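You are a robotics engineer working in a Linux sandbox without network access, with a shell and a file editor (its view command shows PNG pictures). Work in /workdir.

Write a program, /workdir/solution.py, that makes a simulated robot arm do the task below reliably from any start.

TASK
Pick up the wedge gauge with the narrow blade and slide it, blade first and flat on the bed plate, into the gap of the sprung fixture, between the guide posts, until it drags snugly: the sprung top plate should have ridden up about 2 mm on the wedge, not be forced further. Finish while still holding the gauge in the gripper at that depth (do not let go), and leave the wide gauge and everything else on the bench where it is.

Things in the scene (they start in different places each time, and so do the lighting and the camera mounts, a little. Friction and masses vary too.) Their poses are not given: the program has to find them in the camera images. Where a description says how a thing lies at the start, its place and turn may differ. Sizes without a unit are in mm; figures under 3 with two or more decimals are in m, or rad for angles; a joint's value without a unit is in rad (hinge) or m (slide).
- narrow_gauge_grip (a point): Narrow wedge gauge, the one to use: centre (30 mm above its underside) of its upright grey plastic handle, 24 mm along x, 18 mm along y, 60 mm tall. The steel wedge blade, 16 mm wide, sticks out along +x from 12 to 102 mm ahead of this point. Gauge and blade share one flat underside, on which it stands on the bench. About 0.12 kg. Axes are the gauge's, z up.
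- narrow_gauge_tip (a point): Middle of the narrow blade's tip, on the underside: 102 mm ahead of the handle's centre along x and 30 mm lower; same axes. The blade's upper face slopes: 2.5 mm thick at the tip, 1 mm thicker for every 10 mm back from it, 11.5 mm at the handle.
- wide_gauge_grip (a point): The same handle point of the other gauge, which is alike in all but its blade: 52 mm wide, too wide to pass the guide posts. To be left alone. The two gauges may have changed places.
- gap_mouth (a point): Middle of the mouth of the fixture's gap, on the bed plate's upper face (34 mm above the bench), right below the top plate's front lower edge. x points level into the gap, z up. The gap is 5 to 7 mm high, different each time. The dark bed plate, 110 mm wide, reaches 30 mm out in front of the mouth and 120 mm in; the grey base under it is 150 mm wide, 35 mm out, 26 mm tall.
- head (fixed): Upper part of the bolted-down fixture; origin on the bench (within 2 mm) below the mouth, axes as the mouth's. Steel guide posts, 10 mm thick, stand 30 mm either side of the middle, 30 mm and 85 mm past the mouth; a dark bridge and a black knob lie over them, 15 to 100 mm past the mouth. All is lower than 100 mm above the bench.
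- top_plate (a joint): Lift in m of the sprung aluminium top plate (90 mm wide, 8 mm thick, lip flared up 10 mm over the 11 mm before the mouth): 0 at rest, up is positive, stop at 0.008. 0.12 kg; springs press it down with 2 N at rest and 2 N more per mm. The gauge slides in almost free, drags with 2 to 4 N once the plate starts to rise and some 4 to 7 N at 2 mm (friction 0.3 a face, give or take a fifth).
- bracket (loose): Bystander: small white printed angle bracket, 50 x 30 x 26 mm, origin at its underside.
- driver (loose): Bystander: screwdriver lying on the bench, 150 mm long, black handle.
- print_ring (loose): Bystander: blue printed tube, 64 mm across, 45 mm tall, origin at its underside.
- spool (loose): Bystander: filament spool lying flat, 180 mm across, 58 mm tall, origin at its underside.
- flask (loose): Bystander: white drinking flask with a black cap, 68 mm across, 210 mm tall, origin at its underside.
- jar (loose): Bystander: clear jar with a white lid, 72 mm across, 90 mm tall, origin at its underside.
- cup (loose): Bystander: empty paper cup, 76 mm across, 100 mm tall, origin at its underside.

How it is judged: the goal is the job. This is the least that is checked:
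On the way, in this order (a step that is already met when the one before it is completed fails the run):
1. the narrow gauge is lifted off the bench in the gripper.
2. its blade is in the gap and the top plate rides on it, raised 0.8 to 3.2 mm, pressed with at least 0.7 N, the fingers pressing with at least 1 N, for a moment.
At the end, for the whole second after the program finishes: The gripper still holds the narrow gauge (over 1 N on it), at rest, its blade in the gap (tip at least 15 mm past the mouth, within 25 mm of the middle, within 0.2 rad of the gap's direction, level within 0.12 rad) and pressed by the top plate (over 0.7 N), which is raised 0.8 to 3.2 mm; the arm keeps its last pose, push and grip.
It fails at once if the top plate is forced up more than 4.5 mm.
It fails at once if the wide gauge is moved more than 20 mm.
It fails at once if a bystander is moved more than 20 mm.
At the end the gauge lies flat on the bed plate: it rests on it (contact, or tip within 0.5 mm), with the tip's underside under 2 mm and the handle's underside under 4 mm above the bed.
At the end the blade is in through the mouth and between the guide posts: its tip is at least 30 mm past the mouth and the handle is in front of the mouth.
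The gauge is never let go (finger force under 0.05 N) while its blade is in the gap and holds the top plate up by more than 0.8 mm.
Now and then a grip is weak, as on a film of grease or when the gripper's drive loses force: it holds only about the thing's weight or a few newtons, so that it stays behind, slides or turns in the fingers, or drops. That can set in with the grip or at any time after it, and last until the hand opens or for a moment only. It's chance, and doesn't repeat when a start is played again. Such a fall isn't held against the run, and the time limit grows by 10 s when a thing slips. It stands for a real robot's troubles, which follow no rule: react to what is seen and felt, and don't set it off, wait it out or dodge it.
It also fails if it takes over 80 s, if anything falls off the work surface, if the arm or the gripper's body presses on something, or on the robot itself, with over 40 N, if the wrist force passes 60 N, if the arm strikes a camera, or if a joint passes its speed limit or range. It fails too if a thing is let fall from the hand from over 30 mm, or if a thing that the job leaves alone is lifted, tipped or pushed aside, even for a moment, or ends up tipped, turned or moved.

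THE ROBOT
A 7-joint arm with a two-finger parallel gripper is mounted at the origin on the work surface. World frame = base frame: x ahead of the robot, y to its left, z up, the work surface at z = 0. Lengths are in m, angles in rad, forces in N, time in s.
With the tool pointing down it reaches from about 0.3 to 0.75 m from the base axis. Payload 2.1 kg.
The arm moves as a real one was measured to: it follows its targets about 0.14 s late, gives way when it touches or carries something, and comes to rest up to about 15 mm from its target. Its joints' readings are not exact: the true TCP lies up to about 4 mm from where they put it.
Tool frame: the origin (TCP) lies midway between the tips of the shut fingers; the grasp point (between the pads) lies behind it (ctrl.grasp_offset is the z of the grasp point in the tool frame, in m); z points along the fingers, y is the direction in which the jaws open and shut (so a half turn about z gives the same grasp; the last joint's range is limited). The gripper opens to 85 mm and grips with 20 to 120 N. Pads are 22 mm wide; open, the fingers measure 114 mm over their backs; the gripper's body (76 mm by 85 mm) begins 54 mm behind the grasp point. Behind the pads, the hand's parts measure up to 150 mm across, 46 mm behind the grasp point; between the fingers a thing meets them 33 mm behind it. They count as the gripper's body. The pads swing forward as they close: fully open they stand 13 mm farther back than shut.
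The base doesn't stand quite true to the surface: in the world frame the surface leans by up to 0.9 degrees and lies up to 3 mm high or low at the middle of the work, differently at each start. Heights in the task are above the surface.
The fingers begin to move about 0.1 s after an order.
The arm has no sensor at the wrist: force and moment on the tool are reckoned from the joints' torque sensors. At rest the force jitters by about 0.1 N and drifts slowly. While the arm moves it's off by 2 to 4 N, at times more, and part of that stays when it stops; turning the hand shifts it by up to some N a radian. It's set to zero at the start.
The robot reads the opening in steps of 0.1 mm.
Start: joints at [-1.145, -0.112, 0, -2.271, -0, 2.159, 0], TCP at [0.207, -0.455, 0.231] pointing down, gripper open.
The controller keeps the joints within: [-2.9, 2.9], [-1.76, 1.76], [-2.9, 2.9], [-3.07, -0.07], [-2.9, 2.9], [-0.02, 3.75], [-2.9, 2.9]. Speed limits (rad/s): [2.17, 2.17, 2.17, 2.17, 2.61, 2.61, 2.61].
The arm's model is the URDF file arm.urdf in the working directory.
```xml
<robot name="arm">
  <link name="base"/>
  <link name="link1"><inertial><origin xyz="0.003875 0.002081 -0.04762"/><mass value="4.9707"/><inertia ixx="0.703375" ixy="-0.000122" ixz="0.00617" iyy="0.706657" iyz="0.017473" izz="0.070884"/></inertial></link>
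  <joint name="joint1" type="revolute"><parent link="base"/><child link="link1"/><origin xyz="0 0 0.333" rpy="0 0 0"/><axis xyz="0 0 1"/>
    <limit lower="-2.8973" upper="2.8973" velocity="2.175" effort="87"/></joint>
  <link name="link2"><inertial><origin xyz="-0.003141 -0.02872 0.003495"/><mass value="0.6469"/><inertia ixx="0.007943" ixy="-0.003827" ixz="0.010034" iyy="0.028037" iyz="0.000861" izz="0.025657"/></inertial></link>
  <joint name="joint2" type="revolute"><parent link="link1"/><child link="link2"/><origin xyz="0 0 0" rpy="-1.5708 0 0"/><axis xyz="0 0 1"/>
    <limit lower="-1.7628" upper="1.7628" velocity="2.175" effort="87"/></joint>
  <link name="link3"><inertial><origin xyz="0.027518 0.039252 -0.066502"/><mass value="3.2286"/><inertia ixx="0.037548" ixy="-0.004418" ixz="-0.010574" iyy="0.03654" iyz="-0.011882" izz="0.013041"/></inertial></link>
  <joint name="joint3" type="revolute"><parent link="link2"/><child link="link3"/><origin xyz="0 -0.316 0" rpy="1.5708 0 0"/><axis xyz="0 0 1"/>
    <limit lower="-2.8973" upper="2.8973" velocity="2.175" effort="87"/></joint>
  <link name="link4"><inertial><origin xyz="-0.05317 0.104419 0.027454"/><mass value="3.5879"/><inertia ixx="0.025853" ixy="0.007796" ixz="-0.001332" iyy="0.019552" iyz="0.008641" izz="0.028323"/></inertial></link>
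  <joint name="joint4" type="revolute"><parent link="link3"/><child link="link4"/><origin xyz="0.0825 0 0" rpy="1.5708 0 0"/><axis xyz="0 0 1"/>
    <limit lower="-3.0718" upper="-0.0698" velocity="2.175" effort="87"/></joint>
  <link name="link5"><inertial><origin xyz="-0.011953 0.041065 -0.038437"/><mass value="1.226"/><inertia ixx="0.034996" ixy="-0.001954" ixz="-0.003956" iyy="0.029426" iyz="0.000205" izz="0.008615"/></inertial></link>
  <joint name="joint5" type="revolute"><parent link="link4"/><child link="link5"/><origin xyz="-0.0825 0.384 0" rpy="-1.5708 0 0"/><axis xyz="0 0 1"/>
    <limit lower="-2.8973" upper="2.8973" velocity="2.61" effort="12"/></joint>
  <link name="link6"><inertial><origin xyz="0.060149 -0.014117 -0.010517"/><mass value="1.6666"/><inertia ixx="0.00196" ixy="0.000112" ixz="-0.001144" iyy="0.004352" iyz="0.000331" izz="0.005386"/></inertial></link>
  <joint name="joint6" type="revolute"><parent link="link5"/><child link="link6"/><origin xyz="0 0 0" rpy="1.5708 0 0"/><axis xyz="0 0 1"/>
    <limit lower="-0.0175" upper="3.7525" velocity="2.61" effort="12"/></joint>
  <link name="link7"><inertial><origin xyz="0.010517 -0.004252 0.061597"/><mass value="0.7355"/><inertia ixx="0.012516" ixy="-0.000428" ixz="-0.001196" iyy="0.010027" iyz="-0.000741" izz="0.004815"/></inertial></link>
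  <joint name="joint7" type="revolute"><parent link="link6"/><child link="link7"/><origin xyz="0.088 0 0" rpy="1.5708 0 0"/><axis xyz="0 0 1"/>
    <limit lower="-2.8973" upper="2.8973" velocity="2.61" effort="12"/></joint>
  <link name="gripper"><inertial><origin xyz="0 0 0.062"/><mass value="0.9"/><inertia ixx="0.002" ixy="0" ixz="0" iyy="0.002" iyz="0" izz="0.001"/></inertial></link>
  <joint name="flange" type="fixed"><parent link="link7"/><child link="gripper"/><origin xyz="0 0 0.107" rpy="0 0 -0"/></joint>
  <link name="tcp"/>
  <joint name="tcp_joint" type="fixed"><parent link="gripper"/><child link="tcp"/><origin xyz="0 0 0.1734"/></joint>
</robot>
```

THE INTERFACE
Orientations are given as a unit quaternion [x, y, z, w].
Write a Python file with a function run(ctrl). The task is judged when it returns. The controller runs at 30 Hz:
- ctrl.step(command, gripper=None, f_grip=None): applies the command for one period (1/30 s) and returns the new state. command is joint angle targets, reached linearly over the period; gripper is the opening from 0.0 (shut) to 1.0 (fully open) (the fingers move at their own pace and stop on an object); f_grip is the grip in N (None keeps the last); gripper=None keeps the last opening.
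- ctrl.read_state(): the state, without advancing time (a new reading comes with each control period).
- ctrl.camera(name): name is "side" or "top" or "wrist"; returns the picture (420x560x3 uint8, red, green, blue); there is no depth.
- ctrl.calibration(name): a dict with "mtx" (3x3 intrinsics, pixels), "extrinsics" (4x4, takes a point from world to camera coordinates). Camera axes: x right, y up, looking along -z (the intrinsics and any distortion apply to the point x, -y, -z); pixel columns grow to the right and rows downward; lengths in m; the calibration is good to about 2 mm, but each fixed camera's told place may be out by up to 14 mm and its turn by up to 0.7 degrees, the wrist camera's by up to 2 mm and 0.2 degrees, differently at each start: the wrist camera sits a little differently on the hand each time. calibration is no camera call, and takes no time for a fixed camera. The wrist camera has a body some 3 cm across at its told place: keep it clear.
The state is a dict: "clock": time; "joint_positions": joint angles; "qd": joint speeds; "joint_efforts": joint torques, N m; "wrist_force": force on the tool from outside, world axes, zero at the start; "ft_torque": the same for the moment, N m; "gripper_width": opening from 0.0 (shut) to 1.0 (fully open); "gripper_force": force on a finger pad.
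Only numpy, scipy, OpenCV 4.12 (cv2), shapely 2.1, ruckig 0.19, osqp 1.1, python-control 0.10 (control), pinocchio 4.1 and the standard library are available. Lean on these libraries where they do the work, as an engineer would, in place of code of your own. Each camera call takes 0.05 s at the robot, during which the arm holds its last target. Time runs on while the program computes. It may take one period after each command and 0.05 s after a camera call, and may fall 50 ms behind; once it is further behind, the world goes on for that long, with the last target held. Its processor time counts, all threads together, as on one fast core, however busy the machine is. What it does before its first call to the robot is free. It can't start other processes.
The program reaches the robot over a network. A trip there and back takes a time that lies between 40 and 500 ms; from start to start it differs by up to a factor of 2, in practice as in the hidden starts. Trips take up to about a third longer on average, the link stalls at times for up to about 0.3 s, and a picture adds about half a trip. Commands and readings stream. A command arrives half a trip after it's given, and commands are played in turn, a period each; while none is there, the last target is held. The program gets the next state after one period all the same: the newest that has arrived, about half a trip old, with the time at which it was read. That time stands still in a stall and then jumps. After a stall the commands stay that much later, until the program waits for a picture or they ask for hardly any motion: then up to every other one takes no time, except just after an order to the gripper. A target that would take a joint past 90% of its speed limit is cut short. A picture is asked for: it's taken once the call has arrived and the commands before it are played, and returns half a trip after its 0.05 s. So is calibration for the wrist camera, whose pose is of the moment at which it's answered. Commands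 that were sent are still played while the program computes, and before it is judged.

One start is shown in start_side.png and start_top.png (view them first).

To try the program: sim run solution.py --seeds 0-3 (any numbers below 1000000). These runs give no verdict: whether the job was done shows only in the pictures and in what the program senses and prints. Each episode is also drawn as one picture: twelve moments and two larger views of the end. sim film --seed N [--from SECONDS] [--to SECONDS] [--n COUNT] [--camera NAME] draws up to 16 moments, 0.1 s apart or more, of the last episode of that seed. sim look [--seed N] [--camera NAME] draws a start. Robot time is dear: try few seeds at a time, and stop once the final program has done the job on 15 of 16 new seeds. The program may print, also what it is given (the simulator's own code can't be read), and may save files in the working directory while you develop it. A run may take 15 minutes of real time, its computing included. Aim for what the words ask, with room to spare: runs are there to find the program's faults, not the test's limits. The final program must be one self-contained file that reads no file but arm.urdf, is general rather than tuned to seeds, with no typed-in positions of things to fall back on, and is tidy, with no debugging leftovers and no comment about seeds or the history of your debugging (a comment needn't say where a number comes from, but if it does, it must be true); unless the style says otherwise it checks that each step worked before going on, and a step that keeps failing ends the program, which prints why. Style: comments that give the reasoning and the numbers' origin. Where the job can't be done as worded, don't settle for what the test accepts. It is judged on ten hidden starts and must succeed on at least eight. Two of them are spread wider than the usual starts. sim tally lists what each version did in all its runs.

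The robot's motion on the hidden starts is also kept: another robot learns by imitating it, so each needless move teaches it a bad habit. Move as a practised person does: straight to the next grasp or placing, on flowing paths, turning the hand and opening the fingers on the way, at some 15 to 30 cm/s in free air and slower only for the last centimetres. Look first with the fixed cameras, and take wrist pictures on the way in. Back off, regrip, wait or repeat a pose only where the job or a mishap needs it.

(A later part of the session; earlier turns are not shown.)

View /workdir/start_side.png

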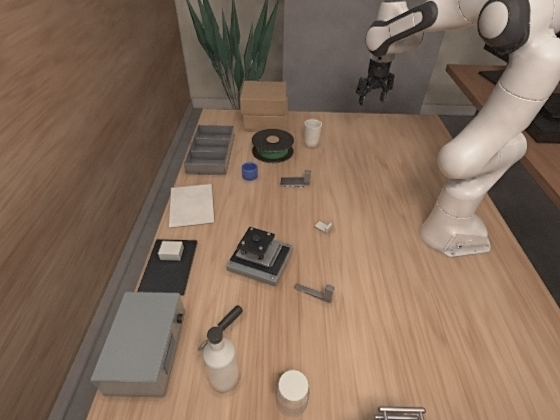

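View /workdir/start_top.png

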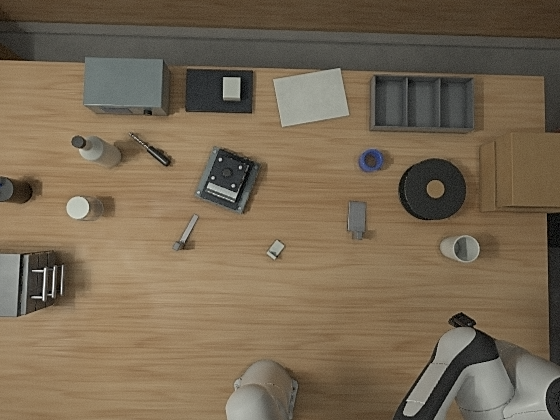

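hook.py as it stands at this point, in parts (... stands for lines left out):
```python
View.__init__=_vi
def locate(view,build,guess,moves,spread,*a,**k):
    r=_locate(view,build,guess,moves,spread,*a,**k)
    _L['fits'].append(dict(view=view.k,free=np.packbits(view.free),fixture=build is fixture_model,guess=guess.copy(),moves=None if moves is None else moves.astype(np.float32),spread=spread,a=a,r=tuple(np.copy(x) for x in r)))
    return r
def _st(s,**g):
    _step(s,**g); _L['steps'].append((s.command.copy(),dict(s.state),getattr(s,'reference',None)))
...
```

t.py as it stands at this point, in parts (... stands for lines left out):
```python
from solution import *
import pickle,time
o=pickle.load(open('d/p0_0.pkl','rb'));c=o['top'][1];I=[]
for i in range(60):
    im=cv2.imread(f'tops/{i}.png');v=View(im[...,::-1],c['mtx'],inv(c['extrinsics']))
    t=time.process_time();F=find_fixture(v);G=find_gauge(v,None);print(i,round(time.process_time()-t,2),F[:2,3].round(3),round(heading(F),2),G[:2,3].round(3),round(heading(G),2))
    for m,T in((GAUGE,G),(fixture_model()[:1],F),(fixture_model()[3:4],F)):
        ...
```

```bash
cd /workdir; cat > solution.py <<'E'
"""Slide the narrow wedge gauge into the sprung fixture until the top plate has risen 2 mm.

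The plan
  1. The fixed cameras give rough poses of the gauges and the fixture.
  2. A wrist picture on the way down gives the gauge's exact pose. The jaws close on the handle's
     front and back, so the pads fix the blade's pitch and take the drag by shape, not by friction.
     The hand leans sideways, which lets the wrist camera see blade and top plate from the side.
  3. A picture just before the mouth lines the blade up. One with the blade in, but still free,
     gives the height of the gap, and so the depth at which the wedge lifts the plate by 2 mm.
  4. A last picture measures the lift. Depth goes by sight because the force reading's error in
     motion (2 to 4 N) is as large as the drag; force only serves to stop a move that is blocked.

Lengths are in m unless marked MM. "Task" in a comment means the figure is from the task sheet.
"""
from collections import namedtuple

import cv2
import numpy as np
import pinocchio as pin
from scipy.ndimage import convolve1d
from scipy.spatial.transform import Rotation

cv2.setNumThreads(1)  # all threads' time counts, so more of them gain nothing
MM = 1e-3
RATE = 30
UP = np.array([0., 0., 1.])
inv = np.linalg.inv


class Failure(Exception):
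    """The job cannot go on."""


class Mishap(Exception):
    """A step went wrong in a way that a fresh grip may cure."""


# ------------------------------------------------------------------------------------ geometry

def frame(p=(0, 0, 0), R=np.eye(3)):
    T = np.eye(4)
    T[:3, :3], T[:3, 3] = R, p
    return T


def rot(x=0., y=0., z=0.):
    return pin.exp3(np.array([x, y, z], float))


def apply(T, points):
    return np.asarray(points) @ T[:3, :3].T + T[:3, 3]


def heading(T):
    return np.arctan2(T[1, 0], T[0, 0])


def raised(T, height):
    return frame(height * UP) @ T


class Prism:
    """A four-cornered outline in x and z (mm, anticlockwise), drawn out evenly along y.

    radius: rounding of its edges.   shade: its brightness from above, the wood's being 1.
    sense: +1 if it is brighter than what surrounds it, -1 if darker, 0 if either.
    rides: it rises with the top plate.   fitted: its edges are used, else it only hides others.
    """

    def __init__(self, outline, width, radius=0., shade=0., sense=0, rides=False, fitted=True):
        self.radius, self.shade, self.sense = radius * MM, shade, sense
        self.rides, self.fitted = rides, fitted
        xz = np.array(outline, float) * MM
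        self.corners = np.array([[x, y * width * MM / 2, z] for y in (-1, 1) for x, z in xz])
        along = np.roll(xz, -1, 0) - xz
        along /= np.linalg.norm(along, axis=1)[:, None]
        self.normals = np.array([[dz, 0, -dx] for dx, dz in along] + [[0, -1, 0], [0, 1, 0]])
        self.offsets = (self.corners @ self.normals.T).max(0)
        self.edges = []  # two corners, and the two faces that meet between them
        for i in range(4):
            j = (i + 1) % 4
            self.edges += [(i, j, i, 4), (i + 4, j + 4, i, 5), (j, j + 4, i, j)]

    def hides(self, eye, points):
        """Which lines of sight pass through it? It is shrunk a little to let touching ones by."""
        room = self.offsets - 0.2 * MM - self.normals @ eye
        rate = (points - eye) @ self.normals.T
        t = room / np.where(np.abs(rate) < 1e-12, 1e-12, rate)
        return np.where(rate < 0, t, 0).max(1) < np.where(rate >= 0, t, 1).min(1)


def box(x0, x1, z0, z1, width, **more):
    return Prism([(x0, z0), (x1, z0), (x1, z1), (x0, z1)], width, **more)


# Sizes are the task's. Those it leaves out (roundings, the lip's thickness, the far ends of base
# and top plate, the bridge's width and height) were matched to wrist pictures.
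TIP = np.array([102 * MM, 0, 0])
TIP_THICKNESS, SLOPE = 2.5 * MM, 0.1
BED_HEIGHT, LEAST_GAP, MID_GAP, MOST_GAP = 34 * MM, 5 * MM, 6 * MM, 7 * MM

# A gauge's frame: under the middle of the handle, x along the blade.
HANDLE = box(-12, 12, 0, 60, 18, radius=3)
WEDGE = [(12, 0), (102, 0), (102, 2.5), (12, 11.5)]
NARROW, WIDE = [HANDLE, Prism(WEDGE, 16)], [HANDLE, Prism(WEDGE, 52)]


def gauge_model(_opening):
    return NARROW


def fixture_model(opening=MID_GAP):
    """Base, bed, top plate, lip and bridge in the mouth's frame, the plate `opening` above the bed."""
    g = opening / MM
    return [box(-35, 125, -34, -8, 150, radius=2, shade=0.7),
            box(-30, 120, -8, 0, 110, shade=0.3, sense=-1),
            box(0, 100, g, g + 8, 90, shade=0.9, sense=1, rides=True),
            Prism([(-11, g + 10), (0, g), (2, g + 2.2), (-9, g + 12.2)], 90,
                  shade=0.9, sense=1, rides=True),
            box(15, 100, 42, 53, 90, shade=0.3, fitted=False)]


# ------------------------------------------------------------------------------------ pictures

class View:
    """A picture together with the pose of the camera that took it."""

    def __init__(self, image, mtx, pose):
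        self.mtx, self.pose = mtx, pose
        self.rgb = image.astype(np.float32)
        soft = cv2.GaussianBlur(self.rgb, (0, 0), 0.7)
        self.light = soft.mean(2)
        # The wood stays warm in colour in light and in shadow, while the parts are grey.
        # Most of every picture is wood, so an upper percentile gives the wood's own warmth.
        warmth = (soft[..., 0] - soft[..., 2]) / (3 * self.light + 20)
        wood = np.percentile(warmth[::4, ::4], 70)
        self.grey = np.clip(1 - warmth / wood, 0, 1).astype(np.float32)
        self.free = np.zeros(image.shape[:2], np.uint8)  # 1 where nothing is known to be in the way
        self.free[4:-4, 4:-4] = 1
        self.per_metre = mtx[0, 0] / pose[2, 3]  # pixels on the bench, if it looks straight down

    def project(self, points):
        c, K = (points - self.pose[:3, 3]) @ self.pose[:3, :3], self.mtx
        return np.stack([K[0, 2] - K[0, 0] * c[..., 0] / c[..., 2],
                         K[1, 2] + K[1, 1] * c[..., 1] / c[..., 2]], -1)

    def at_height(self, pixel, z):
        K, eye = self.mtx, self.pose[:3, 3]
        ray = [(pixel[0] - K[0, 2]) / K[0, 0], (K[1, 2] - pixel[1]) / K[1, 1], -1]
        ray = self.pose[:3, :3] @ ray
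        return eye + ray * (z - eye[2]) / ray[2]

    def hull(self, points):
        return cv2.convexHull(self.project(points).astype(np.float32))[:, 0]

    def blank(self, layer, model, T, margin=4):
        """Zero one of the view's layers over a model's silhouette and `margin` pixels round it."""
        for part in model:
            outline = np.round(self.hull(apply(T, part.corners))).astype(np.int32)
            cv2.fillConvexPoly(layer, outline, 0)
            cv2.polylines(layer, [outline], True, 0, 2 * margin)


def sample(image, pixels):
    pixels = pixels.astype(np.float32)
    return cv2.remap(image, pixels[..., 0], pixels[..., 1], cv2.INTER_LINEAR)


# ------------------------------------------------------------- rough poses, from the fixed cameras

def match_outline(view, model, T, reach, shaded=False):
    """Slide a drawing of the model up to `reach` pixels over the picture: (correlation, pose)."""
    hulls = [view.hull(apply(T, part.corners)) for part in model]
    low = np.floor(np.vstack(hulls).min(0)).astype(int) - 5
    w, h = np.ceil(np.vstack(hulls).max(0)).astype(int) + 6 - low
    drawing = np.zeros((4 * h, 4 * w, 2), np.float32)  # drawn fourfold for smooth edges
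    for part, hull in zip(model, hulls):
        cv2.fillConvexPoly(drawing, np.round((hull - low) * 4 + 1.5).astype(np.int32), (1, part.shade))
    drawing = cv2.resize(drawing, (w, h), interpolation=cv2.INTER_AREA)
    outline, shades = cv2.split(cv2.GaussianBlur(drawing, (0, 0), 1))
    window = (w + 2 * reach, h + 2 * reach), tuple(low + (np.array([w, h]) - 1) / 2)
    scores = cv2.matchTemplate(cv2.getRectSubPix(view.grey, *window), outline, cv2.TM_CCOEFF_NORMED)
    if shaded:  # the pattern inside the outline tells it from other things of its size
        inside = np.s_[h // 5:-(h // 5), w // 5:-(w // 5)]
        light = cv2.getRectSubPix(view.light, *window)
        scores = (scores + cv2.matchTemplate(light[inside], shades[inside], cv2.TM_CCOEFF_NORMED)) / 2
    _, score, _, best = cv2.minMaxLoc(cv2.resize(scores, None, fx=3, fy=3, interpolation=cv2.INTER_CUBIC))
    shift = (np.array(best) - 1) / 3 - reach
    return score, frame(view.at_height(view.project(T[:3, 3]) + shift, T[2, 3]), T[:3, :3])


def best_of(matches):
    return max(matches, key=lambda match: match[0], default=(-1, None))


def match_turned(view, model, T, most, reach):
    """As match_outline, and also turning it up to `most` rad either way."""
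    return best_of(match_outline(view, model, frame(T[:3, 3], rot(z=turn) @ T[:3, :3]), reach)
                   for turn in np.linspace(-most, most, 13))


def in_reach(p):
    """The arm's reach with the tool down is 0.3 to 0.75 m (task); this allows a little more."""
    return p[0] > 0.15 and 0.26 < np.hypot(p[0], p[1]) < 0.82


def find_fixture(top):
    """Try the fixture's drawing on every large dark patch, at every turn the arm could serve."""
    dark = top.grey * (top.light < np.median(top.light[top.grey < 0.1]))
    filled = cv2.blur(dark, (int(0.13 * top.per_metre),) * 2)
    model, matches = fixture_model(), []
    while filled.max() > 0.35:
        pixel = cv2.minMaxLoc(filled)[3]
        cv2.circle(filled, pixel, int(0.1 * top.per_metre), 0, -1)
        centre = top.at_height(pixel, BED_HEIGHT)
        if in_reach(centre):
            for yaw in np.linspace(-1.4, 1.4, 15):
                T = frame(centre, rot(z=yaw)) @ frame([-45 * MM, 0, 0])  # from its middle to its mouth
                matches.append(match_outline(top, model, T, 14, shaded=True))
    score, T = best_of(matches)
    if score < 0.5:
        raise Failure("nothing in the top picture looks like the fixture")
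    return match_turned(top, model, T, 0.15, 4)[1]


# How a gauge can come to rest, as poses over the bench: standing; on either side, half the
# handle's width up; or with its blade propped on the fixture (26 to 34 mm over some 100 mm).
STANDING = frame()
FALLEN = [frame(9 * MM * UP, rot(x=np.pi / 2)), frame(9 * MM * UP, rot(x=-np.pi / 2)),
          frame(3 * MM * UP, rot(y=-0.3))]


def find_gauge(top, side, model, attitudes=(STANDING,)):
    """The pose at which a gauge best matches a long grey patch in both pictures, or None.

    From above, its ends look much alike and the screwdriver resembles it. From the side, the
    upright handle settles both.
    """
    size = int((np.ptp(model[1].corners[:, 1]) + 20 * MM) * top.per_metre) | 1
    slim = cv2.morphologyEx(top.grey, cv2.MORPH_TOPHAT,
                            cv2.getStructuringElement(cv2.MORPH_ELLIPSE, (size, size)))
    count, labels, stats, centres = cv2.connectedComponentsWithStats((slim > 0.25).astype(np.uint8))
    matches = []
    for i in range(1, count):
        centre = top.at_height(centres[i], 0)
        if stats[i, cv2.CC_STAT_AREA] < 500 * (MM * top.per_metre) ** 2 or not in_reach(centre):
            continue
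        rows, columns = np.nonzero(labels == i)
        variances, axes = np.linalg.eigh(np.cov(columns, rows))
        if not 0.06 < np.sqrt(12 * variances[1]) / top.per_metre < 0.17:  # a gauge is 114 mm long
            continue
        along = top.at_height(centres[i] + axes[:, 1], 0) - centre
        for yaw in np.arctan2(along[1], along[0]) + np.array([0, np.pi]):
            for attitude in attitudes:
                # Lying on its side it is an L, whose long axis runs some 0.35 rad off the blade.
                T = frame(centre, rot(z=yaw - 0.35 * attitude[2, 1])) @ frame([-40 * MM, 0, 0]) @ attitude
                score, T = match_turned(top, model, T, 0.24, 10)
                matches.append(((score + match_outline(side, model, T, 14)[0]) / 2, T))
    score, T = best_of(matches)
    return T if score > 0.5 else None


# -------------------------------------------------------------- exact poses, from the wrist camera

class Edges:
    """Points every few mm along those edges of a model that the camera can see."""

    def __init__(self, view, model, T, spacing=4 * MM):
        eye = apply(inv(T), view.pose[:3, 3])
        rows = []
        for part in (part for part in model if part.fitted):
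            facing = part.normals @ eye > part.offsets
            for a, b, f, g in part.edges:
                rim = facing[f] != facing[g]  # on the part's silhouette
                if not (rim or facing[f] and not part.radius):  # rounded inner edges show no line
                    continue
                A, B = part.corners[a], part.corners[b]
                length = np.linalg.norm(B - A)
                n = int((length - 2 * part.radius - MM) / spacing)
                along, out = (B - A) / length, part.normals[f] + part.normals[g]
                across = np.cross(along, A - eye)
                across *= np.copysign(1, across @ out) / np.linalg.norm(across)
                points = (A + B) / 2 + np.outer((np.arange(n) - (n - 1) / 2) * spacing, along)
                points += part.radius * (across - out)  # where the line of sight grazes the rounding
                # The points of one edge share its errors, so a long edge's count for less each.
                worth = (3 if rim else 1.5) / np.sqrt(n + 2)
                traits = np.r_[along, across, rim, part.rides, part.sense * rim, worth, model.index(part)]
                rows.append(np.c_[points, np.tile(traits, (n, 1))])
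        rows = np.vstack(rows)
        hidden = [part.hides(eye, rows[:, :3]) & (rows[:, -1] != i) for i, part in enumerate(model)]
        rows = rows[~np.any(hidden, axis=0)]
        self.points, along, across = rows[:, :3], rows[:, 3:6], rows[:, 6:9]
        self.rim, self.rides, self.sense, self.worth = rows[:, 9:13].T
        self.pixels = view.project(apply(T, self.points))
        self.tangents = view.project(apply(T, self.points + MM * along)) - self.pixels
        self.tangents /= np.linalg.norm(self.tangents, axis=1)[:, None]
        outward = view.project(apply(T, self.points + MM * across)) - self.pixels
        self.normals = self.tangents[:, ::-1] * [1, -1]
        self.normals *= np.sign((self.normals * outward).sum(1))[:, None]
        self.free = sample(view.free, self.pixels[None])[0] > 0

    def sensitivity(self, view, T):
        """Pixels of motion along each normal, per unit of x, y, z, roll, pitch, yaw and opening."""
        motions = [np.tile(axis, (len(self.points), 1)) for axis in np.eye(3)]
        motions += [np.cross(axis, self.points) for axis in np.eye(3)] + [np.outer(self.rides, UP)]
        moved = view.project(apply(T, self.points + 1e-5 * np.array(motions))) - self.pixels
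        return (moved * self.normals).sum(2).T / 1e-5

    def peaks(self, view, radius):
        """Place and strength of the picture's edges, in half-pixel steps along each normal."""
        steps = np.arange(-radius - 1.5, radius + 1.51, 0.5)
        line = self.pixels[:, None] + steps[:, None] * self.normals[:, None]
        # Averaging along the edge evens out wood grain and brushed metal.
        profile = sum(sample(view.rgb, line + t * self.tangents[:, None]) for t in (-4, -2, 0, 2, 4)) / 5
        drop = profile[:, :-4] - profile[:, 4:]
        slope = np.linalg.norm(drop, axis=2) * (self.sense[:, None] * drop.sum(2) >= 0)
        left, mid, right = slope[:, :-2], slope[:, 1:-1], slope[:, 2:]
        contrast = (mid / (profile[:, 3:-3].mean(2) + 40) / 0.25) ** 1.5
        strength = ((mid > left) & (mid >= right)) * contrast / (1 + contrast)  # glare counts no more
        vertex = 0.25 * (right - left) / np.maximum(2 * mid - left - right, 1e-6)
        return steps[3:-3] + np.clip(vertex, -0.25, 0.25), strength * (self.free * self.worth)[:, None]


def grid(x=0., y=0., z=0., roll=0., yaw=0., pivot=(0, 0, 0)):
    """Small moves out to the given limits, spaced so that one lands within a few pixels."""
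    def span(limit, step):
        return step * np.arange(-round(limit / step), round(limit / step) + 1)

    shifts = np.stack(np.meshgrid(span(x, 3 * MM), span(y, 3 * MM), span(z, 4 * MM)), -1).reshape(-1, 3)
    blocks = []
    for R in (rot(z=b) @ rot(x=a) for a in span(roll, 0.1) for b in span(yaw, 0.06)):
        blocks.append(np.tile(frame(pivot - R @ pivot, R), (len(shifts), 1, 1)))
        blocks[-1][:, :3, 3] += shifts
    return np.concatenate(blocks)


def search(view, model, T, moves):
    """Three distinct poses T @ move whose edges best meet steps in greyness and brightness."""
    edges = Edges(view, model, T, 6 * MM)
    poses = T @ moves
    pixels = view.project(edges.points @ poses[:, :3, :3].transpose(0, 2, 1) + poses[:, None, :3, 3])
    layers = cv2.GaussianBlur(np.dstack([view.grey, np.log(view.light + 20)]), (0, 0), 2)
    drop = sample(layers, pixels - 4 * edges.normals) - sample(layers, pixels + 4 * edges.normals)
    contrast = np.where(edges.sense, edges.sense * drop[..., 1], 0.5 * np.abs(drop[..., 1]))
    merit = np.tanh(drop[..., 0] / 0.3) * edges.rim + np.tanh(contrast / 0.3) - 0.2
    score = (merit * sample(view.free, pixels) * edges.worth).sum(1)
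    best = []
    for _ in range(3):
        i = score.argmax()
        best.append(poses[i])
        score[np.abs(pixels[:, ::8] - pixels[i, ::8]).mean((1, 2)) < 4] = -np.inf
    return best


# support: to compare fits to one picture.   share: how much of the visible edges was found, 0 to 1.
Fit = namedtuple("Fit", "support pose opening share")
TRIALS = np.random.default_rng(0).standard_normal((8000, 7)).astype(np.float32)
TRIAL_LIMITS = np.array([2.5 * MM, 2.5 * MM, 3 * MM, 0.04, 0.02, 0.025, MM])


def refine(view, build, T, guess, spread, expected):
    """Fit pose and plate opening to the picture's edges, starting at T, held towards the guess."""
    opening = expected

    def drift():
        off = inv(guess) @ T
        return np.r_[off[:3, 3], pin.log3(off[:3, :3]), opening - expected]

    # Parallel edges lie only a few pixels apart and would trap a least-squares fit, so a dense
    # cloud of nearby poses is scored first, on the edge profiles.
    edges, reach = Edges(view, build(opening), T), 24
    strength = edges.peaks(view, reach)[1][edges.free]
    merit = np.max([np.roll(strength, k, 1) * (1 - (k / 5) ** 2) for k in range(-4, 5)], axis=0)
    trials = TRIALS * np.minimum(spread, TRIAL_LIMITS).astype(np.float32)
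    J = edges.sensitivity(view, T)[edges.free].astype(np.float32)
    score = -0.25 * np.square((drift() + trials) / spread).sum(1)
    for row, index in zip(merit, np.einsum("pk,tk->pt", 2 * J, trials) + (2 * reach + 0.5)):
        score += row.take(index.astype(int), mode="clip")
    x = trials[score.argmax()].astype(float)

    pull = np.diag(spread ** -2.)
    for radius in (4, 3, 2, 2):
        T, opening = T @ frame(x[:3], rot(*x[3:6])), opening + x[6]
        edges = Edges(view, build(opening), T)
        places, strength = edges.peaks(view, radius)
        nearest = np.arange(len(places)), (strength * np.exp(-(places / radius) ** 2)).argmax(1)
        offsets, strength, J = places[nearest], strength[nearest], edges.sensitivity(view, T)
        x = np.zeros(7)
        for _ in range(4):  # reweighted least squares, so that stray edges drop out
            agree = strength / (1 + ((offsets - J @ x) / (0.5 * radius)) ** 2) ** 2
            weighted = J.T * agree / (0.25 * radius) ** 2
            x = np.linalg.solve(weighted @ J + pull, weighted @ offsets - pull @ drift())
    T, opening = T @ frame(x[:3], rot(*x[3:6])), opening + x[6]
    return Fit(agree.sum() - 0.25 * np.square(drift() / spread).sum(), T, opening,
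               agree.sum() / max(edges.worth @ edges.free, 5))


def locate(view, build, guess, moves, spread, opening=MID_GAP):
    """The best fit near a guess. `spread` is the guess's doubt in x, y, z (mm), roll, pitch, yaw
    (rad) and opening (mm); `moves`, if given, is a grid over which to search first."""
    spread = np.array(spread) * [MM, MM, MM, 1, 1, 1, MM]
    starts = [guess] if moves is None else search(view, build(opening), guess, moves)
    return best_of(refine(view, build, T, guess, spread, opening) for T in starts)


# ------------------------------------------------------------------------------------- the arm

MODEL = pin.buildModelFromUrdf("arm.urdf")
DATA = MODEL.createData()
TCP, FLANGE = MODEL.getFrameId("tcp"), MODEL.getFrameId("gripper")
FULL_OPENING = 85 * MM
TOOL_DOWN = rot(x=np.pi)

# The arm acts as springs in the joints and at the flange, working against dry friction: left to
# itself it stops up to 0.03 rad short. These figures were matched to a logged free-air run. Adding
# the springs' expected stretch to each target brings the hand to within about 2 mm, with no
# feedback loop across the slow link.
JOINT_STIFFNESS = np.diag([40., 30, 50, 25, 35, 25, 10])
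JOINT_DAMPING = np.diag([4.8, 6.5, 5, 5.5, 3, 2, 1])
FLANGE_STIFFNESS = np.diag([400., 400, 400, 15, 15, 15])
FLANGE_DAMPING = np.diag([37., 37, 37, 2, 2, 2])
FRICTION = np.array([1.2, 1.4, 0.5, 0.85, 0.89, 0.36, 0.39])
BIAS = np.array([-0.54, 0.26, -0.15, -0.5, 0.01, -0.12, 0.03])
ROTOR_INERTIA, GRAVITY_SHORTFALL, HAND_EXTRA_WEIGHT = 0.042, 0.017, 1.5

# The parts of a finger that show in the wrist picture, in the tool frame with the jaws shut, and
# how far their middle lies from the jaws' plane: the pad and the links behind it.
FINGER = [(box(-11, 11, -50, 0, 11), 5.5 * MM), (box(-14, 14, -75, -49, 60), 28 * MM)]


def fk(q):
    pin.framesForwardKinematics(MODEL, DATA, q)
    return DATA.oMf[TCP].homogeneous.copy()


def jacobian(q, at=TCP):
    return pin.computeFrameJacobian(MODEL, DATA, q, at, pin.LOCAL_WORLD_ALIGNED)


def ik(T, q):
    """Newton's method from q. Joint 3 is left alone, which keeps the elbow up."""
    q, used = q.copy(), [0, 1, 3, 4, 5, 6]
    for _ in range(20):
        now = fk(q)
        error = np.r_[T[:3, 3] - now[:3, 3], pin.log3(T[:3, :3] @ now[:3, :3].T)]
        if np.abs(error).max() < 1e-6:
            if np.all((q > MODEL.lowerPositionLimit + 0.06) & (q < MODEL.upperPositionLimit - 0.06)):
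                return q
            break
        q[used] += np.clip(np.linalg.solve(jacobian(q)[:, used], error), -0.2, 0.2)
    raise Failure("the hand cannot reach %s as it must be turned" % np.round(T[:3, 3], 3))


def to_vector(T):
    """Position, yaw and two tilts. Yaw is taken within a half turn of the arm's bearing, so that
    interpolating it never winds the last joint through its stop."""
    yaw, pitch, roll = Rotation.from_matrix(T[:3, :3] @ TOOL_DOWN).as_euler("ZYX")
    bearing = np.arctan2(T[1, 3], T[0, 3])
    return np.r_[T[:3, 3], bearing + (yaw - bearing + np.pi) % (2 * np.pi) - np.pi, pitch, roll]


def to_pose(v):
    return frame(v[:3], rot(z=v[3]) @ rot(y=v[4]) @ rot(x=v[5]) @ TOOL_DOWN)


class Arm:
    def __init__(self, ctrl):
        self.ctrl = ctrl
        told = ctrl.calibration("wrist")
        self.state = ctrl.read_state()
        self.mtx = told["mtx"]
        self.camera = inv(self.pose) @ inv(told["extrinsics"])  # in the tool frame
        self.command = self.state["joint_positions"].copy()
        self.payload = 0.

    @property
    def pose(self):
        return fk(self.state["joint_positions"])

    @property
    def width(self):
        return self.state["gripper_width"] * FULL_OPENING

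    def fixed_view(self, name):
        told = self.ctrl.calibration(name)
        return View(self.ctrl.camera(name), told["mtx"], inv(told["extrinsics"]))

    def wrist_view(self):
        """A picture is taken once all commands are played, so the state after it gives its pose."""
        image = self.ctrl.camera("wrist")
        self.state = self.ctrl.read_state()
        view = View(image, self.mtx, self.pose @ self.camera)
        for part, middle in FINGER:
            for side in (-1, 1):
                view.blank(view.free, [part], self.pose @ frame([0, side * (self.width / 2 + middle), 0]), 3)
        return view

    def step(self, **gripper):
        self.state = self.ctrl.step(self.command, **gripper)

    def wait(self, seconds, until=lambda: False):
        for _ in range(round(seconds * RATE)):
            if until():
                return
            self.step()

    def plan(self, legs, blend):
        """Joint positions per period along straight legs (pose, speed), with the start, the
        corners and the stop smoothed over `blend` seconds. The hand turns at 1.1 rad/s at most."""
        q = self.state["joint_positions"]
        nodes, times = [to_vector(fk(q))], [0.]
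        for T, speed in legs:
            nodes.append(to_vector(T))
            shift, turn = np.linalg.norm((nodes[-1] - nodes[-2]).reshape(2, 3), axis=1)
            times.append(times[-1] + max(shift / speed, turn / 1.1, 0.02))
        half = int(blend * RATE / 2)
        ticks = np.arange(-half, np.ceil(times[-1] * RATE) + half + 2) / RATE
        path = np.transpose([np.interp(ticks, times, column) for column in np.transpose(nodes)])
        window = np.hanning(2 * half + 3)[1:-1]
        joints = []
        for v in convolve1d(path, window / window.sum(), axis=0, mode="nearest"):
            q = ik(to_pose(v), q)
            joints.append(q)
        joints = np.array(joints)
        # Slow the whole move if a joint would pass 70% of its speed limit.
        haste = (np.abs(np.diff(joints, axis=0)) * RATE / MODEL.velocityLimit).max() / 0.7
        return resample(joints, np.arange(0, len(joints), 1 / haste)) if haste > 1 else joints

    def commands(self, joints, load):
        """The targets that make the arm follow `joints` while it exerts the wrench load(pose)."""
        speeds = np.gradient(joints, axis=0) * RATE
        accelerations = np.gradient(speeds, axis=0) * RATE
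        sliding = convolve1d(np.tanh(speeds / 0.006), [0.25, 0.5, 0.25], axis=0, mode="nearest")
        for q, v, a, direction in zip(joints, speeds, accelerations, sliding):
            J = jacobian(q, FLANGE)
            gravity = pin.computeGeneralizedGravity(MODEL, DATA, q).copy()
            torque = pin.rnea(MODEL, DATA, q, v, a) - gravity + ROTOR_INERTIA * a
            torque += (JOINT_DAMPING + J.T @ FLANGE_DAMPING @ J) @ v + FRICTION * direction
            torque += BIAS + GRAVITY_SHORTFALL * gravity + (HAND_EXTRA_WEIGHT + self.payload) * J[2]
            if load:
                torque += jacobian(q).T @ load(fk(q))
            yield q + np.linalg.solve(JOINT_STIFFNESS + J.T @ FLANGE_STIFFNESS @ J, torque)

    def move(self, legs, blend, load=None, alarm=lambda: None, **gripper):
        """Follow the legs. If alarm() gives a reason, brake along the path and raise it."""
        joints = self.plan(legs, blend)
        for k, self.command in enumerate(self.commands(joints, load)):
            self.step(**gripper)
            gripper = {}
            reason = alarm()
            if reason:
                braking = resample(joints, k + np.cumsum([1, 0.9, 0.7, 0.5, 0.3, 0.1, 0, 0, 0]))
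                for self.command in self.commands(braking, load):
                    self.step()
                self.wait(0.7)  # the longest trip, so that the state has caught up
                raise Mishap(reason)


def resample(rows, places):
    return np.transpose([np.interp(places, np.arange(len(rows)), column) for column in rows.T])


# ------------------------------------------------------------------------------------- the job

LEAN = 0.3              # enough to show the plate's rise: about 1.3 pixels per mm
JAWS_OPEN = 44 * MM     # 10 mm spare on each side of the handle; no more, as things stand close by
GRIP_FORCE = 70
GAUGE_WEIGHT = 1.2      # N (task)
LOOK_BACK = 95 * MM     # how far short of the grasp the hand stops to look
PRESS = 4.              # N onto the bed, more than the error in height can undo at about 1 N/mm
WANTED_LIFT = 2 * MM
LEAST_SHARE = 0.25


def grip_pose(side, lean=LEAN):
    """The tool in the gauge's frame, leaning towards the gauge's left (side +1) or right (-1).
    The pads cover the handle's upper 27 mm, so the front finger passes above the plate's lip."""
    R = rot(z=-side * np.pi / 2) @ rot(y=-lean) @ TOOL_DOWN
    return frame(46 * MM * UP, R) @ frame([0, 0, 14 * MM])


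def is_standing(gauge):
    return gauge[2, 2] > 0.7


class Job:
    def __init__(self, ctrl):
        self.arm = arm = Arm(ctrl)
        self.start = arm.pose
        self.top, self.side = arm.fixed_view("top"), arm.fixed_view("side")
        self.fixture = find_fixture(self.top)
        self.wide = find_gauge(self.top, self.side, WIDE)
        self.gauge = find_gauge(self.top, self.side, NARROW)  # where it is believed to stand
        if self.gauge is None:
            raise Failure("the narrow gauge is not in the fixed cameras' pictures")
        for view in (self.top, self.side):  # what is left is the bench without the narrow gauge
            view.blank(view.grey, NARROW, self.gauge, 6)
        self.top_error = None   # wrist camera's position of a thing minus the top camera's
        self.bench = 0.         # its height
        self.held = None        # the gauge in the tool frame, while it is in the hand
        self.let_go = None      # the hand's pose when the grip was last felt
        self.gap = None

    # --- picking up

    def choose_grip(self):
        """Lean towards the middle of the bench, away from the tall things at its ends, unless the
        last joint cannot turn that far. Leaning left shows more of the fixture and is preferred."""
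        gauge = self.gauge
        if not is_standing(gauge):
            # From 45 degrees above the handle's top end; once upright, the lean is 45 degrees too.
            side = np.sign(gauge[2, 1])
            return frame([0, side * 11 * MM, 0]) @ grip_pose(side, 0.8)
        bearing = np.arctan2(gauge[1, 3], gauge[0, 3])
        turn = (bearing - heading(gauge) + np.pi) % (2 * np.pi) - np.pi  # the last joint's, less 90 deg
        return grip_pose(-np.sign(turn) if abs(turn) > 1. else 1 if gauge[1, 3] < 0.08 else -1)

    def pick(self, sure):
        """Look at the gauge on the way in and grip it. `sure` is false if it may have moved."""
        arm, grip = self.arm, self.choose_grip()
        rough, self.gauge = self.gauge, None
        arm.move([(rough @ grip @ frame([0, 0, -LOOK_BACK]), 0.3)], 0.7,
                 gripper=JAWS_OPEN / FULL_OPENING, f_grip=GRIP_FORCE)
        # The top camera may be out by 14 mm and 0.7 degrees (task), some 30 mm at the bench.
        level = frame(rough[:3, 3], rot(z=heading(rough)))
        moves = grid(33 * MM, 33 * MM, yaw=0.12 if sure else 0.36, pivot=(40 * MM, 0, 0))
        tilt = 0.01 if rough[2, 2] > 0.99 else 0.1
        spread = [30, 30, 5 if tilt < 0.1 else 30, tilt, tilt, 0.2, 1]
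        fit = locate(arm.wrist_view(), gauge_model, rough, inv(rough) @ level @ moves @ inv(level) @ rough, spread)
        if fit.share < LEAST_SHARE:
            raise Mishap("the wrist camera does not find the gauge where it was expected")
        gauge = fit.pose
        if self.top_error is None:  # much the same at the fixture as here
            self.top_error = (gauge - rough)[:3, 3] * [1, 1, 0]
            self.bench = gauge[2, 3]
            self.fixture[:3, 3] += self.top_error + self.bench / 2 * UP
        hand = gauge @ grip
        arm.move([(hand @ frame([0, 0, -45 * MM]), 0.17), (hand @ frame([0, 0, -10 * MM]), 0.15),
                  (hand, 0.06)], 0.4, alarm=self.blocked())
        arm.step(gripper=0.)
        arm.wait(2, until=lambda: arm.width < 26 * MM and arm.state["gripper_force"] > 10 or arm.width < 15 * MM)
        self.gauge = gauge
        if not 20 * MM < arm.width < 26 * MM:  # the handle is 24 mm long and the pads give a little
            self.gauge = None
            raise Mishap("the jaws closed to %.0f mm, not on the handle" % (arm.width / MM))
        # Closing centres the handle between the pads and squares it to them.
        held = inv(arm.pose) @ gauge
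        along = np.array([0, np.sign(held[1, 0]), 0])
        across = held[:3, 1] * [1, 0, 1]
        across /= np.linalg.norm(across)
        self.held = frame(held[:3, 3] * [1, 0, 1], np.c_[along, across, np.cross(along, across)])
        self.gripped = self.held
        arm.payload = GAUGE_WEIGHT

    def blocked(self):
        """An alarm for a force well above the 7 N of drag and the reading's own error."""
        rest, count = self.arm.state["wrist_force"], 0

        def alarm():
            nonlocal count
            count = count + 1 if np.linalg.norm(self.arm.state["wrist_force"] - rest) > 18 else 0
            return "the hand met something" if count > 2 else None
        return alarm

    def lost(self):
        """Whether the jaws have closed past the handle. If so, note where it must have come down."""
        if self.held is not None and self.arm.width < 19 * MM:
            last = self.arm.pose @ self.held
            self.gauge = frame([last[0, 3], last[1, 3], self.bench], rot(z=heading(last)))
            self.held, self.arm.payload = None, 0.
        return self.held is None

    def move_gauge(self, legs, blend, load=None):
        """As Arm.move, with poses for the gauge, watching the grip and the force."""
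        blocked = self.blocked()
        self.arm.move([(T @ inv(self.held), speed) for T, speed in legs], blend, load,
                      lambda: "the gauge slipped out of the fingers" if self.lost() else blocked())

    # --- bringing it to the mouth

    def tip_at(self, x, y=0., z=0.):
        """The gauge's pose, square to the fixture, that puts its tip at this point of the mouth's frame."""
        return self.fixture @ frame(np.array([x, y, z]) - TIP)

    def tip(self):
        return apply(inv(self.fixture) @ self.arm.pose @ self.held, TIP)

    def carry_height(self, start, end):
        """Low, so that a dropped gauge stays upright, yet clear of the 26 mm bracket even if it
        slides the pads' 27 mm; higher if the wide gauge's 60 mm handle may be on the way."""
        if self.wide is not None:
            swept = [apply(T, [x, 0, 0])[:2] for T in (start, end) for x in (-0.04, TIP[0])]
            handle = (self.wide[:3, 3] + self.top_error)[:2]
            if cv2.pointPolygonTest(cv2.convexHull(np.float32(swept) / MM), tuple(handle / MM), True) < -35:
                return self.bench + 56 * MM
        return self.bench + 75 * MM

    def carry(self):
        """Lift the gauge and bring its tip over the bed, 7 mm short of the lip and 12 mm up."""
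        start, end = self.arm.pose @ self.held, self.tip_at(-18 * MM, z=12 * MM)
        height = self.carry_height(start, end)
        legs = [(raised(start, height - start[2, 3]), 0.16)]
        # Go round the lip's corner (45 mm out) if the straight line would not clear it.
        x, y, _ = self.tip()
        over = height - self.fixture[2, 3]
        if abs(y) > 80 * MM and x > -60 * MM:
            legs.append((self.tip_at(-35 * MM, np.sign(y) * 70 * MM, over), 0.25))
            x, y = -35 * MM, np.sign(y) * 70 * MM
        last = min(1, 25 * MM / np.hypot(x + 18 * MM, y))  # the part of the way taken slowly
        legs += [(self.tip_at(-18 * MM + last * min(x + 18 * MM, 0) - 4 * MM, last * y, over), 0.25), (end, 0.1)]
        self.move_gauge(legs, 0.5)

    def look(self, moves, spread, opening=MID_GAP):
        """Measure the fixture, and the gauge in the hand, in one picture, so that the errors of
        the camera's mount and of the joints cancel between them. Returns the plate's opening."""
        view, hand = self.arm.wrist_view(), self.arm.pose
        if self.lost():
            raise Mishap("the gauge slipped out of the fingers")
        free = view.free.copy()
        # Between the pads it can only slide, or roll about the jaws' axis.
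        view.blank(view.free, fixture_model(opening)[2:], self.fixture)
        gauge = locate(view, gauge_model, hand @ self.held, None, [1.5, 2, 2, 0.02, 0.004, 0.004, 1])
        if gauge.share < 0.4:
            slid = locate(view, gauge_model, hand @ self.held,
                          grid(y=9 * MM, z=24 * MM, roll=0.5, pivot=46 * MM * UP), [2, 8, 15, 0.3, 0.02, 0.02, 1])
            gauge = slid if slid.support > 1.2 * gauge.support else gauge
        self.held = inv(hand) @ gauge.pose
        shift = inv(self.gripped) @ self.held
        if gauge.share < LEAST_SHARE:
            raise Mishap("the gauge is not seen to sit in the fingers")
        if np.linalg.norm(apply(shift, 46 * MM * UP) - 46 * MM * UP) > 10 * MM or shift[2, 2] < np.cos(0.2):
            raise Mishap("the gauge has shifted in the fingers")
        view.free = free
        view.blank(view.free, NARROW, gauge.pose)
        fixture = locate(view, fixture_model, self.fixture, moves, spread, opening)
        if fixture.share < LEAST_SHARE:
            raise Mishap("the wrist camera does not find the fixture where it was expected")
        self.fixture = fixture.pose
        return fixture.opening

    # --- sliding it in

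    def slide(self, legs, direction=1):
        """Move with the blade pressed onto the bed, allowing for the drag that the task describes."""
        held, gap = self.held, self.gap or MID_GAP

        def load(hand):
            depth, _, height = apply(inv(self.fixture) @ hand @ held, TIP)
            press = PRESS * np.clip(1.5 - height / (2 * MM), 0, 1)
            lift = TIP_THICKNESS + SLOPE * depth - gap
            plate = (3.2 + 2 * lift / MM) * np.clip(lift / (0.2 * MM), 0, 1)  # its weight and springs
            drag = direction * 0.3 * (press + 2 * plate) + SLOPE * plate
            force = self.fixture[:3, :3] @ [drag, 0, -press]
            # Acting in the middle of the stretch that lies on the bed, it also levels the blade.
            arm = hand[:3, :3] @ apply(held, TIP - [np.clip(depth + 30 * MM, 0, 0.1) / 2, 0, 0])
            return np.r_[force, np.cross(arm, force)]
        self.move_gauge(legs, 0.4, load)

    def insert(self):
        self.look(grid(18 * MM, 18 * MM, 8 * MM, yaw=0.06), [20, 20, 5, 0.01, 0.01, 0.1, 1])
        # The narrowest gap meets the wedge at a depth of 25 mm, so up to there the plate is at rest.
        free_depth = (LEAST_GAP - TIP_THICKNESS) / SLOPE
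        self.slide([(self.tip_at(min(self.tip()[0] + 10 * MM, -4 * MM), z=1.5 * MM), 0.06),
                    (self.tip_at(5 * MM), 0.06), (self.tip_at(free_depth), 0.05)])
        at_rest = self.look(None, [3, 3, 3, 0.01, 0.01, 0.02, 1])
        self.gap = np.clip(at_rest, LEAST_GAP, MOST_GAP)
        depth = (self.gap + WANTED_LIFT - TIP_THICKNESS) / SLOPE
        self.slide([(self.tip_at(depth, z=min(self.tip()[2], 0)), 0.025)])
        opening = self.look(None, [0.7, 0.7, 0.7, 0.003, 0.003, 0.004, 1.5], at_rest + WANTED_LIFT)
        print("gap", at_rest / MM, "lift", (opening - at_rest) / MM)


def run(ctrl):
    job = Job(ctrl)
    job.pick(True)
    job.carry()
    job.insert()
E
python3 - <<'E'
s=open('hook.py').read()
s=s.replace("r=tuple(np.copy(x) for x in r)))","r=tuple(np.copy(x) for x in r)))\n    d=inv(guess)@r[1];print(' ','F' if build is fixture_model else 'G',view.k,'share %.2f'%r[3],'moved',(d[:3,3]*1e3).round(1),(pin.log3(d[:3,:3])*1e3).round(0),'open %.2f'%(r[2]*1e3) if build is fixture_model else '')")
s=s.replace("def run(ctrl):",'''_look=Job.look
def _lk(j,*a):
    r=_look(j,*a);rel=inv(j.fixture)@j.arm.pose@j.held
    print('    tip',(j.tip()*1e3).round(1),(pin.log3(rel[:3,:3])*1e3).round(0),'F',j.arm.state['wrist_force'].round(1),'grip %.0f'%j.arm.state['gripper_force']);_L.setdefault('looks',[]).append((len(_L['steps']),j.fixture.copy(),j.held.copy(),r));return r
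Job.look=_lk
_cm=Arm.commands
def _c(s,joints,load):
    for q,c in zip(joints,_cm(s,joints,load)): s.reference=(q,); yield c
Arm.commands=_c
def run(ctrl):''')
open('hook.py','w').write(s)
s=open('show.py').read().replace('GAUGE','NARROW');open('show.py','w').write(s)
E
cat > t.py <<'E'
from solution import *
import solution as S,pickle,time
o=pickle.load(open('d/p0_0.pkl','rb'));c=o['top'][1]
bo=S.best_of
for i in range(60):
    im=cv2.imread(f'tops/{i}.png');v=View(im[...,::-1],c['mtx'],inv(c['extrinsics']));log=[]
    def b(m):
        m=list(m);log.append(m);return bo(m)
    S.best_of=b
    t=time.process_time();F=find_fixture(v);m=log[0];log.clear();W=find_gauge(v,v,WIDE);w=log[-1]
    r=lambda m,T:(round(bo(m)[0],2),round(bo(x for x in m if np.linalg.norm(x[1][:3,3]-T[:3,3])>.12)[0],2))
    print(i,round(time.process_time()-t,2),r(m,F),r(w,W),round(heading(W),1))
E
OPENBLAS_NUM_THREADS=1 python3 t.py | paste - - -; sh go.sh 0-5
```

```text
0 0.3 (0.84, 0.5) (0.96, 0.78) 0.2	1 0.32 (0.8, 0.47) (0.95, 0.79) -0.3	2 0.32 (0.8, 0.49) (0.96, 0.73) -0.1
3 0.34 (0.77, 0.45) (0.96, 0.74) 0.3	4 0.36 (0.77, 0.51) (0.95, 0.76) 0.3	5 0.3 (0.87, 0.47) (0.98, 0.79) 0.6
6 0.26 (0.87, 0.48) (0.96, 0.83) 0.0	7 0.33 (0.76, 0.48) (0.96, 0.77) 0.2	8 0.39 (0.88, 0.47) (0.98, 0.87) 0.3
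9 0.28 (0.82, 0.54) (0.96, 0.79) 0.4	10 0.26 (0.88, 0.48) (0.95, 0.78) 0.1	11 0.36 (0.82, 0.48) (0.96, 0.87) -0.5
12 0.26 (0.87, 0.49) (0.98, 0.87) 0.0	13 0.3 (0.87, 0.49) (0.95, 0.84) 0.3	14 0.32 (0.56, 0.46) (0.98, 0.82) -0.3
15 0.27 (0.65, 0.41) (0.97, 0.85) -0.6	16 0.31 (0.81, 0.59) (0.96, 0.88) 0.6	17 0.22 (0.84, 0.51) (0.95, 0.77) 0.2
18 0.36 (0.81, 0.52) (0.97, 0.82) 0.4	19 0.27 (0.78, 0.67) (0.95, 0.86) 0.2	20 0.28 (0.86, 0.53) (0.95, 0.85) -0.4
21 0.29 (0.59, 0.45) (0.97, 0.79) 0.2	22 0.33 (0.62, 0.48) (0.97, 0.73) -0.2	23 0.32 (0.69, 0.47) (0.98, 0.81) -0.4
24 0.32 (0.83, 0.5) (0.96, 0.8) 0.4	25 0.35 (0.61, 0.46) (0.95, 0.87) -0.3	26 0.39 (0.87, 0.45) (0.96, 0.76) -0.1
27 0.36 (0.66, 0.4) (0.98, 0.86) -0.2	28 0.36 (0.69, 0.46) (0.97, 0.87) 0.5	29 0.37 (0.77, 0.47) (0.98, 0.78) 0.2
30 0.29 (0.81, 0.56) (0.98, 0.86) -0.1	31 0.34 (0.78, 0.41) (0.94, 0.83) -0.2	32 0.25 (0.86, 0.48) (0.98, 0.79) 0.2
33 0.31 (0.91, 0.52) (0.97, 0.8) -0.6	34 0.28 (0.72, 0.5) (0.96, 0.82) 0.2	35 0.4 (0.85, 0.4) (0.98, 0.85) -0.6
36 0.26 (0.61, 0.45) (0.97, 0.82) -0.3	37 0.3 (0.89, 0.49) (0.96, 0.81) -0.0	38 0.33 (0.65, 0.46) (0.97, 0.82) -0.2
39 0.31 (0.73, 0.49) (0.98, 0.82) -0.3	40 0.24 (0.82, 0.49) (0.95, 0.78) -0.4	41 0.26 (0.69, 0.32) (0.97, 0.82) 0.1
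42 0.28 (0.61, 0.47) (0.98, 0.84) -0.2	43 0.31 (0.91, 0.51) (0.98, 0.8) 0.1	44 0.33 (0.7, 0.49) (0.96, 0.77) 0.1
45 0.39 (0.91, 0.5) (0.97, 0.83) 0.3	46 0.38 (0.84, 0.49) (0.96, 0.81) 0.2	47 0.23 (0.7, 0.34) (0.98, 0.75) -0.2
48 0.27 (0.68, 0.49) (0.99, 0.78) -0.0	49 0.36 (0.74, 0.5) (0.96, 0.78) 0.0	50 0.28 (0.81, 0.48) (0.99, 0.84) -0.4
51 0.26 (0.87, 0.51) (0.97, 0.8) -0.3	52 0.31 (0.79, 0.55) (0.98, 0.82) 0.5	53 0.25 (0.83, 0.4) (0.95, 0.84) -0.0
54 0.33 (0.88, 0.37) (0.96, 0.84) -0.1	55 0.26 (0.89, 0.5) (0.96, 0.72) -0.2	56 0.3 (0.83, 0.51) (0.96, 0.75) 0.2
57 0.32 (0.89, 0.49) (0.99, 0.81) 0.2	58 0.3 (0.89, 0.48) (0.96, 0.88) -0.4	59 0.31 (0.62, 0.45) (0.97, 0.81) -0.0
seed 0: ran (15.15 s, 0.82 s of it while the program computed)
  peaks (forces smoothed over 0.04 s; joint_speed as a share of its limit): {'wrist_N': 7.11, 'joint_speed': 0.69}
  printed:
      G 2 share 0.51 moved [-6.3  0.6  0.4] [15.  1. 13.] 
      G 3 share 0.54 moved [ 0.1 -0.6  0.6] [-2. -1.  2.] 
      F 3 share 0.47 moved [-2.4 -1.9  1.9] [ 9.  3. 14.] open 5.65
        tip [-14.3   2.4  10.2] [-10.  -5. -11.] F [ 1.9 -1.8 -2.6] grip 69
      G 4 share 0.56 moved [-0.1 -0.5 -0.4] [0. 1. 1.] 
      F 4 share 0.44 moved [0.  0.1 0.2] [ 0. -3.  3.] open 5.98
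        tip [25.4 -0.8 -0.2] [ 1.  4. -2.] F [ 0.2 -1.2  2.4] grip 69
      G 5 share 0.60 moved [-0.1  0.2 -0. ] [3. 1. 2.] 
      F 5 share 0.51 moved [0.3 0.2 0.5] [0. 1. 2.] open 7.55
        tip [54.3  0.1 -0.1] [1. 1. 3.] F [-3.3 -0.6  1.4] grip 69
    gap 5.979567148762693 lift 1.567057350214662
    LOG d/r_afd7bfb5.pkl
seed 1: ran (9.45 s, 0.42 s of it while the program computed)
  peaks (forces smoothed over 0.04 s; joint_speed as a share of its limit): {'wrist_N': 5.62, 'joint_speed': 0.57}
  printed:
      G 2 share 0.48 moved [ -1.  -19.    0.9] [  2.   9. -20.] 
    Traceback (most recent call last):
      File "/workdir/dev.py", line 804, in run
        try: _run(ctrl)
             ~~~~^^^^^^
      File "/workdir/dev.py", line 776, in run
        job.carry()
        ~~~~~~~~~^^
      File "/workdir/dev.py", line 711, in carry
        self.move_gauge(legs, 0.5)
        ~~~~~~~~~~~~~~~^^^^^^^^^^^
      File "/workdir/dev.py", line 676, in move_gauge
        self.arm.move([(T @ inv(self.held), speed) for T, speed in legs], blend, load,
        ~~~~~~~~~~~~~^^^^^^^^^^^^^^^^^^^^^^^^^^^^^^^^^^^^^^^^^^^^^^^^^^^^^^^^^^^^^^^^^
      File "/workdir/dev.py", line 556, in move
        raise Mishap(reason)
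    program.Mishap: the hand met something
    
    LOG d/r_62958936.pkl
seed 2: ran (15.52 s, 0.74 s of it while the program computed)
  peaks (forces smoothed over 0.04 s; joint_speed as a share of its limit): {'wrist_N': 7.03, 'joint_speed': 0.39}
  printed:
      G 2 share 0.58 moved [-21.4   1.7   0.2] [  2. -15.  40.] 
      G 3 share 0.57 moved [ 0.1 -1.   2.2] [11.  0. -5.] 
      F 3 share 0.61 moved [0.7 3.  4.4] [-21.   4.  -4.] open 6.00
        tip [-17.7  -6.6   8.8] [31. -2. -3.] F [-1.9  0.9 -0.1] grip 68
      G 4 share 0.55 moved [0.2 0.  0.1] [ 1. -2. -2.] 
      F 4 share 0.52 moved [ 2.3  3.  -2.2] [17. -7. 11.] open 4.29
        tip [23.  -6.2 -2.5] [-21.  11. -15.] F [-1.4  0.2  0.6] grip 69
      G 5 share 0.62 moved [ 0.1  0.3 -0.4] [-6. -1. -3.] 
      F 5 share 0.45 moved [0.6 0.2 0.3] [ 2. -1.  1.] open 5.86
        tip [45.7 -3.2 -2.9] [-9. -1. -8.] F [-7.6  1.3  2.3] grip 69
    gap 4.291980110099275 lift 1.5665963397849674
    LOG d/r_21d3cd52.pkl
seed 3: ran (12.77 s, 0.85 s of it while the program computed)
  peaks (forces smoothed over 0.04 s; joint_speed as a share of its limit): {'wrist_N': 7.71, 'joint_speed': 0.7}
  printed:
      G 2 share 0.48 moved [-4.1 13.2 -3.2] [-2. -4. -7.] 
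      G 3 share 0.60 moved [-0.4 -1.3 -0.5] [-7.  2.  0.] 
      F 3 share 0.54 moved [ 0.2 -3.1 -0.9] [ 4. -9.  8.] open 5.20
        tip [-17.3   2.1  11.8] [-9. 11. -7.] F [-1.4 -2.1 -2.4] grip 69
      G 4 share 0.57 moved [-0.1  0.2  0.2] [-1.  0. -0.] 
      F 4 share 0.46 moved [-0.2  0.   0.2] [ 2. -1.  2.] open 5.74
        tip [25.  -0.6  1.2] [-4.  2. -3.] F [-2.   0.3  1.4] grip 70
      G 5 share 0.51 moved [-0.2 -0.2 -0.4] [6. 2. 2.] 
      F 5 share 0.50 moved [0.1 0.4 1. ] [-2.  1.  1.] open 7.50
        tip [51.4 -1.1  0.3] [6. 2. 1.] F [-7.  -0.5  1.9] grip 70
    gap 5.742514949654623 lift 1.7620845629771507
    LOG d/r_d5162078.pkl
seed 4: ran (15.87 s, 0.85 s of it while the program computed)
  peaks (forces smoothed over 0.04 s; joint_speed as a share of its limit): {'wrist_N': 6.06, 'joint_speed': 0.31}
  printed:
      G 2 share 0.53 moved [ 4.2  1.5 -1.4] [-1. -4.  7.] 
      G 3 share 0.48 moved [ 1.1 -2.2  3.1] [ 3. -1. -2.] 
      F 3 share 0.49 moved [10.2  4.7 -0.4] [-7.  5.  9.] open 6.00
        tip [-26.6  -8.4  15.5] [  9.  -7. -12.] F [ 6.2  0.9 -0.1] grip 24
      G 4 share 0.58 moved [0.1 0.5 2.6] [ 7. -1. -2.] 
      F 4 share 0.44 moved [-1.2 -2.   1.9] [ 2. -4.  0.] open 5.82
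        tip [26.1  1.5 -0.5] [ 4.  6. -2.] F [5.5 2.2 1.9] grip 24
      G 5 share 0.58 moved [-0.3  0.7  1.6] [ 1.  2. -3.] 
      F 5 share 0.49 moved [0.2 0.  0.1] [ 1. -2. -1.] open 7.63
        tip [54.  -0.6 -0.4] [-2.  4. -5.] F [1.3 3.2 2.3] grip 24
    gap 5.821322705661104 lift 1.8065399172524226
    LOG d/r_faa01dd6.pkl
seed 5: ran (16.14 s, 0.75 s of it while the program computed)
  peaks (forces smoothed over 0.04 s; joint_speed as a share of its limit): {'wrist_N': 6.26, 'joint_speed': 0.37}
  printed:
      G 2 share 0.62 moved [-8.  -1.4  0. ] [12.  4. 19.] 
      G 3 share 0.68 moved [0.3 0.2 0.7] [ 3.  2. -4.] 
      F 3 share 0.69 moved [13.2  4.4 -3. ] [-0.  0. -6.] open 6.00
        tip [-30.2  -6.1  14.7] [2. 2. 1.] F [ 1.6 -4.3 -1.3] grip 69
      G 4 share 0.63 moved [ 0.1 -0.1  0.2] [ 5. -1. -1.] 
      F 4 share 0.58 moved [-0.3 -0.8  0.4] [ 8. -1.  3.] open 5.38
        tip [25.8 -0.   0.6] [-3.  1. -5.] F [-0.6 -4.9  1.9] grip 69
      G 5 share 0.60 moved [-0.1  0.1 -0. ] [-0.  1. -2.] 
      F 5 share 0.55 moved [-0.  -0.3  1.3] [ 5. -0.  3.] open 6.86
        tip [49.8 -0.1 -0.4] [-4.  0. -5.] F [-4.5 -4.3  2.2] grip 69
    gap 5.3763663432760795 lift 1.483326895558526
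    LOG d/r_e8d774fd.pkl
seed 0 drawn, picture: /workdir/pics/film_10_0.png
seed 1 drawn, picture: /workdir/pics/film_10_1.png
seed 2 drawn, picture: /workdir/pics/film_10_2.png
seed 3 drawn, picture: /workdir/pics/film_10_3.png
seed 4 drawn, picture: /workdir/pics/film_10_4.png
seed 5 drawn, picture: /workdir/pics/film_10_5.png
6 run
```

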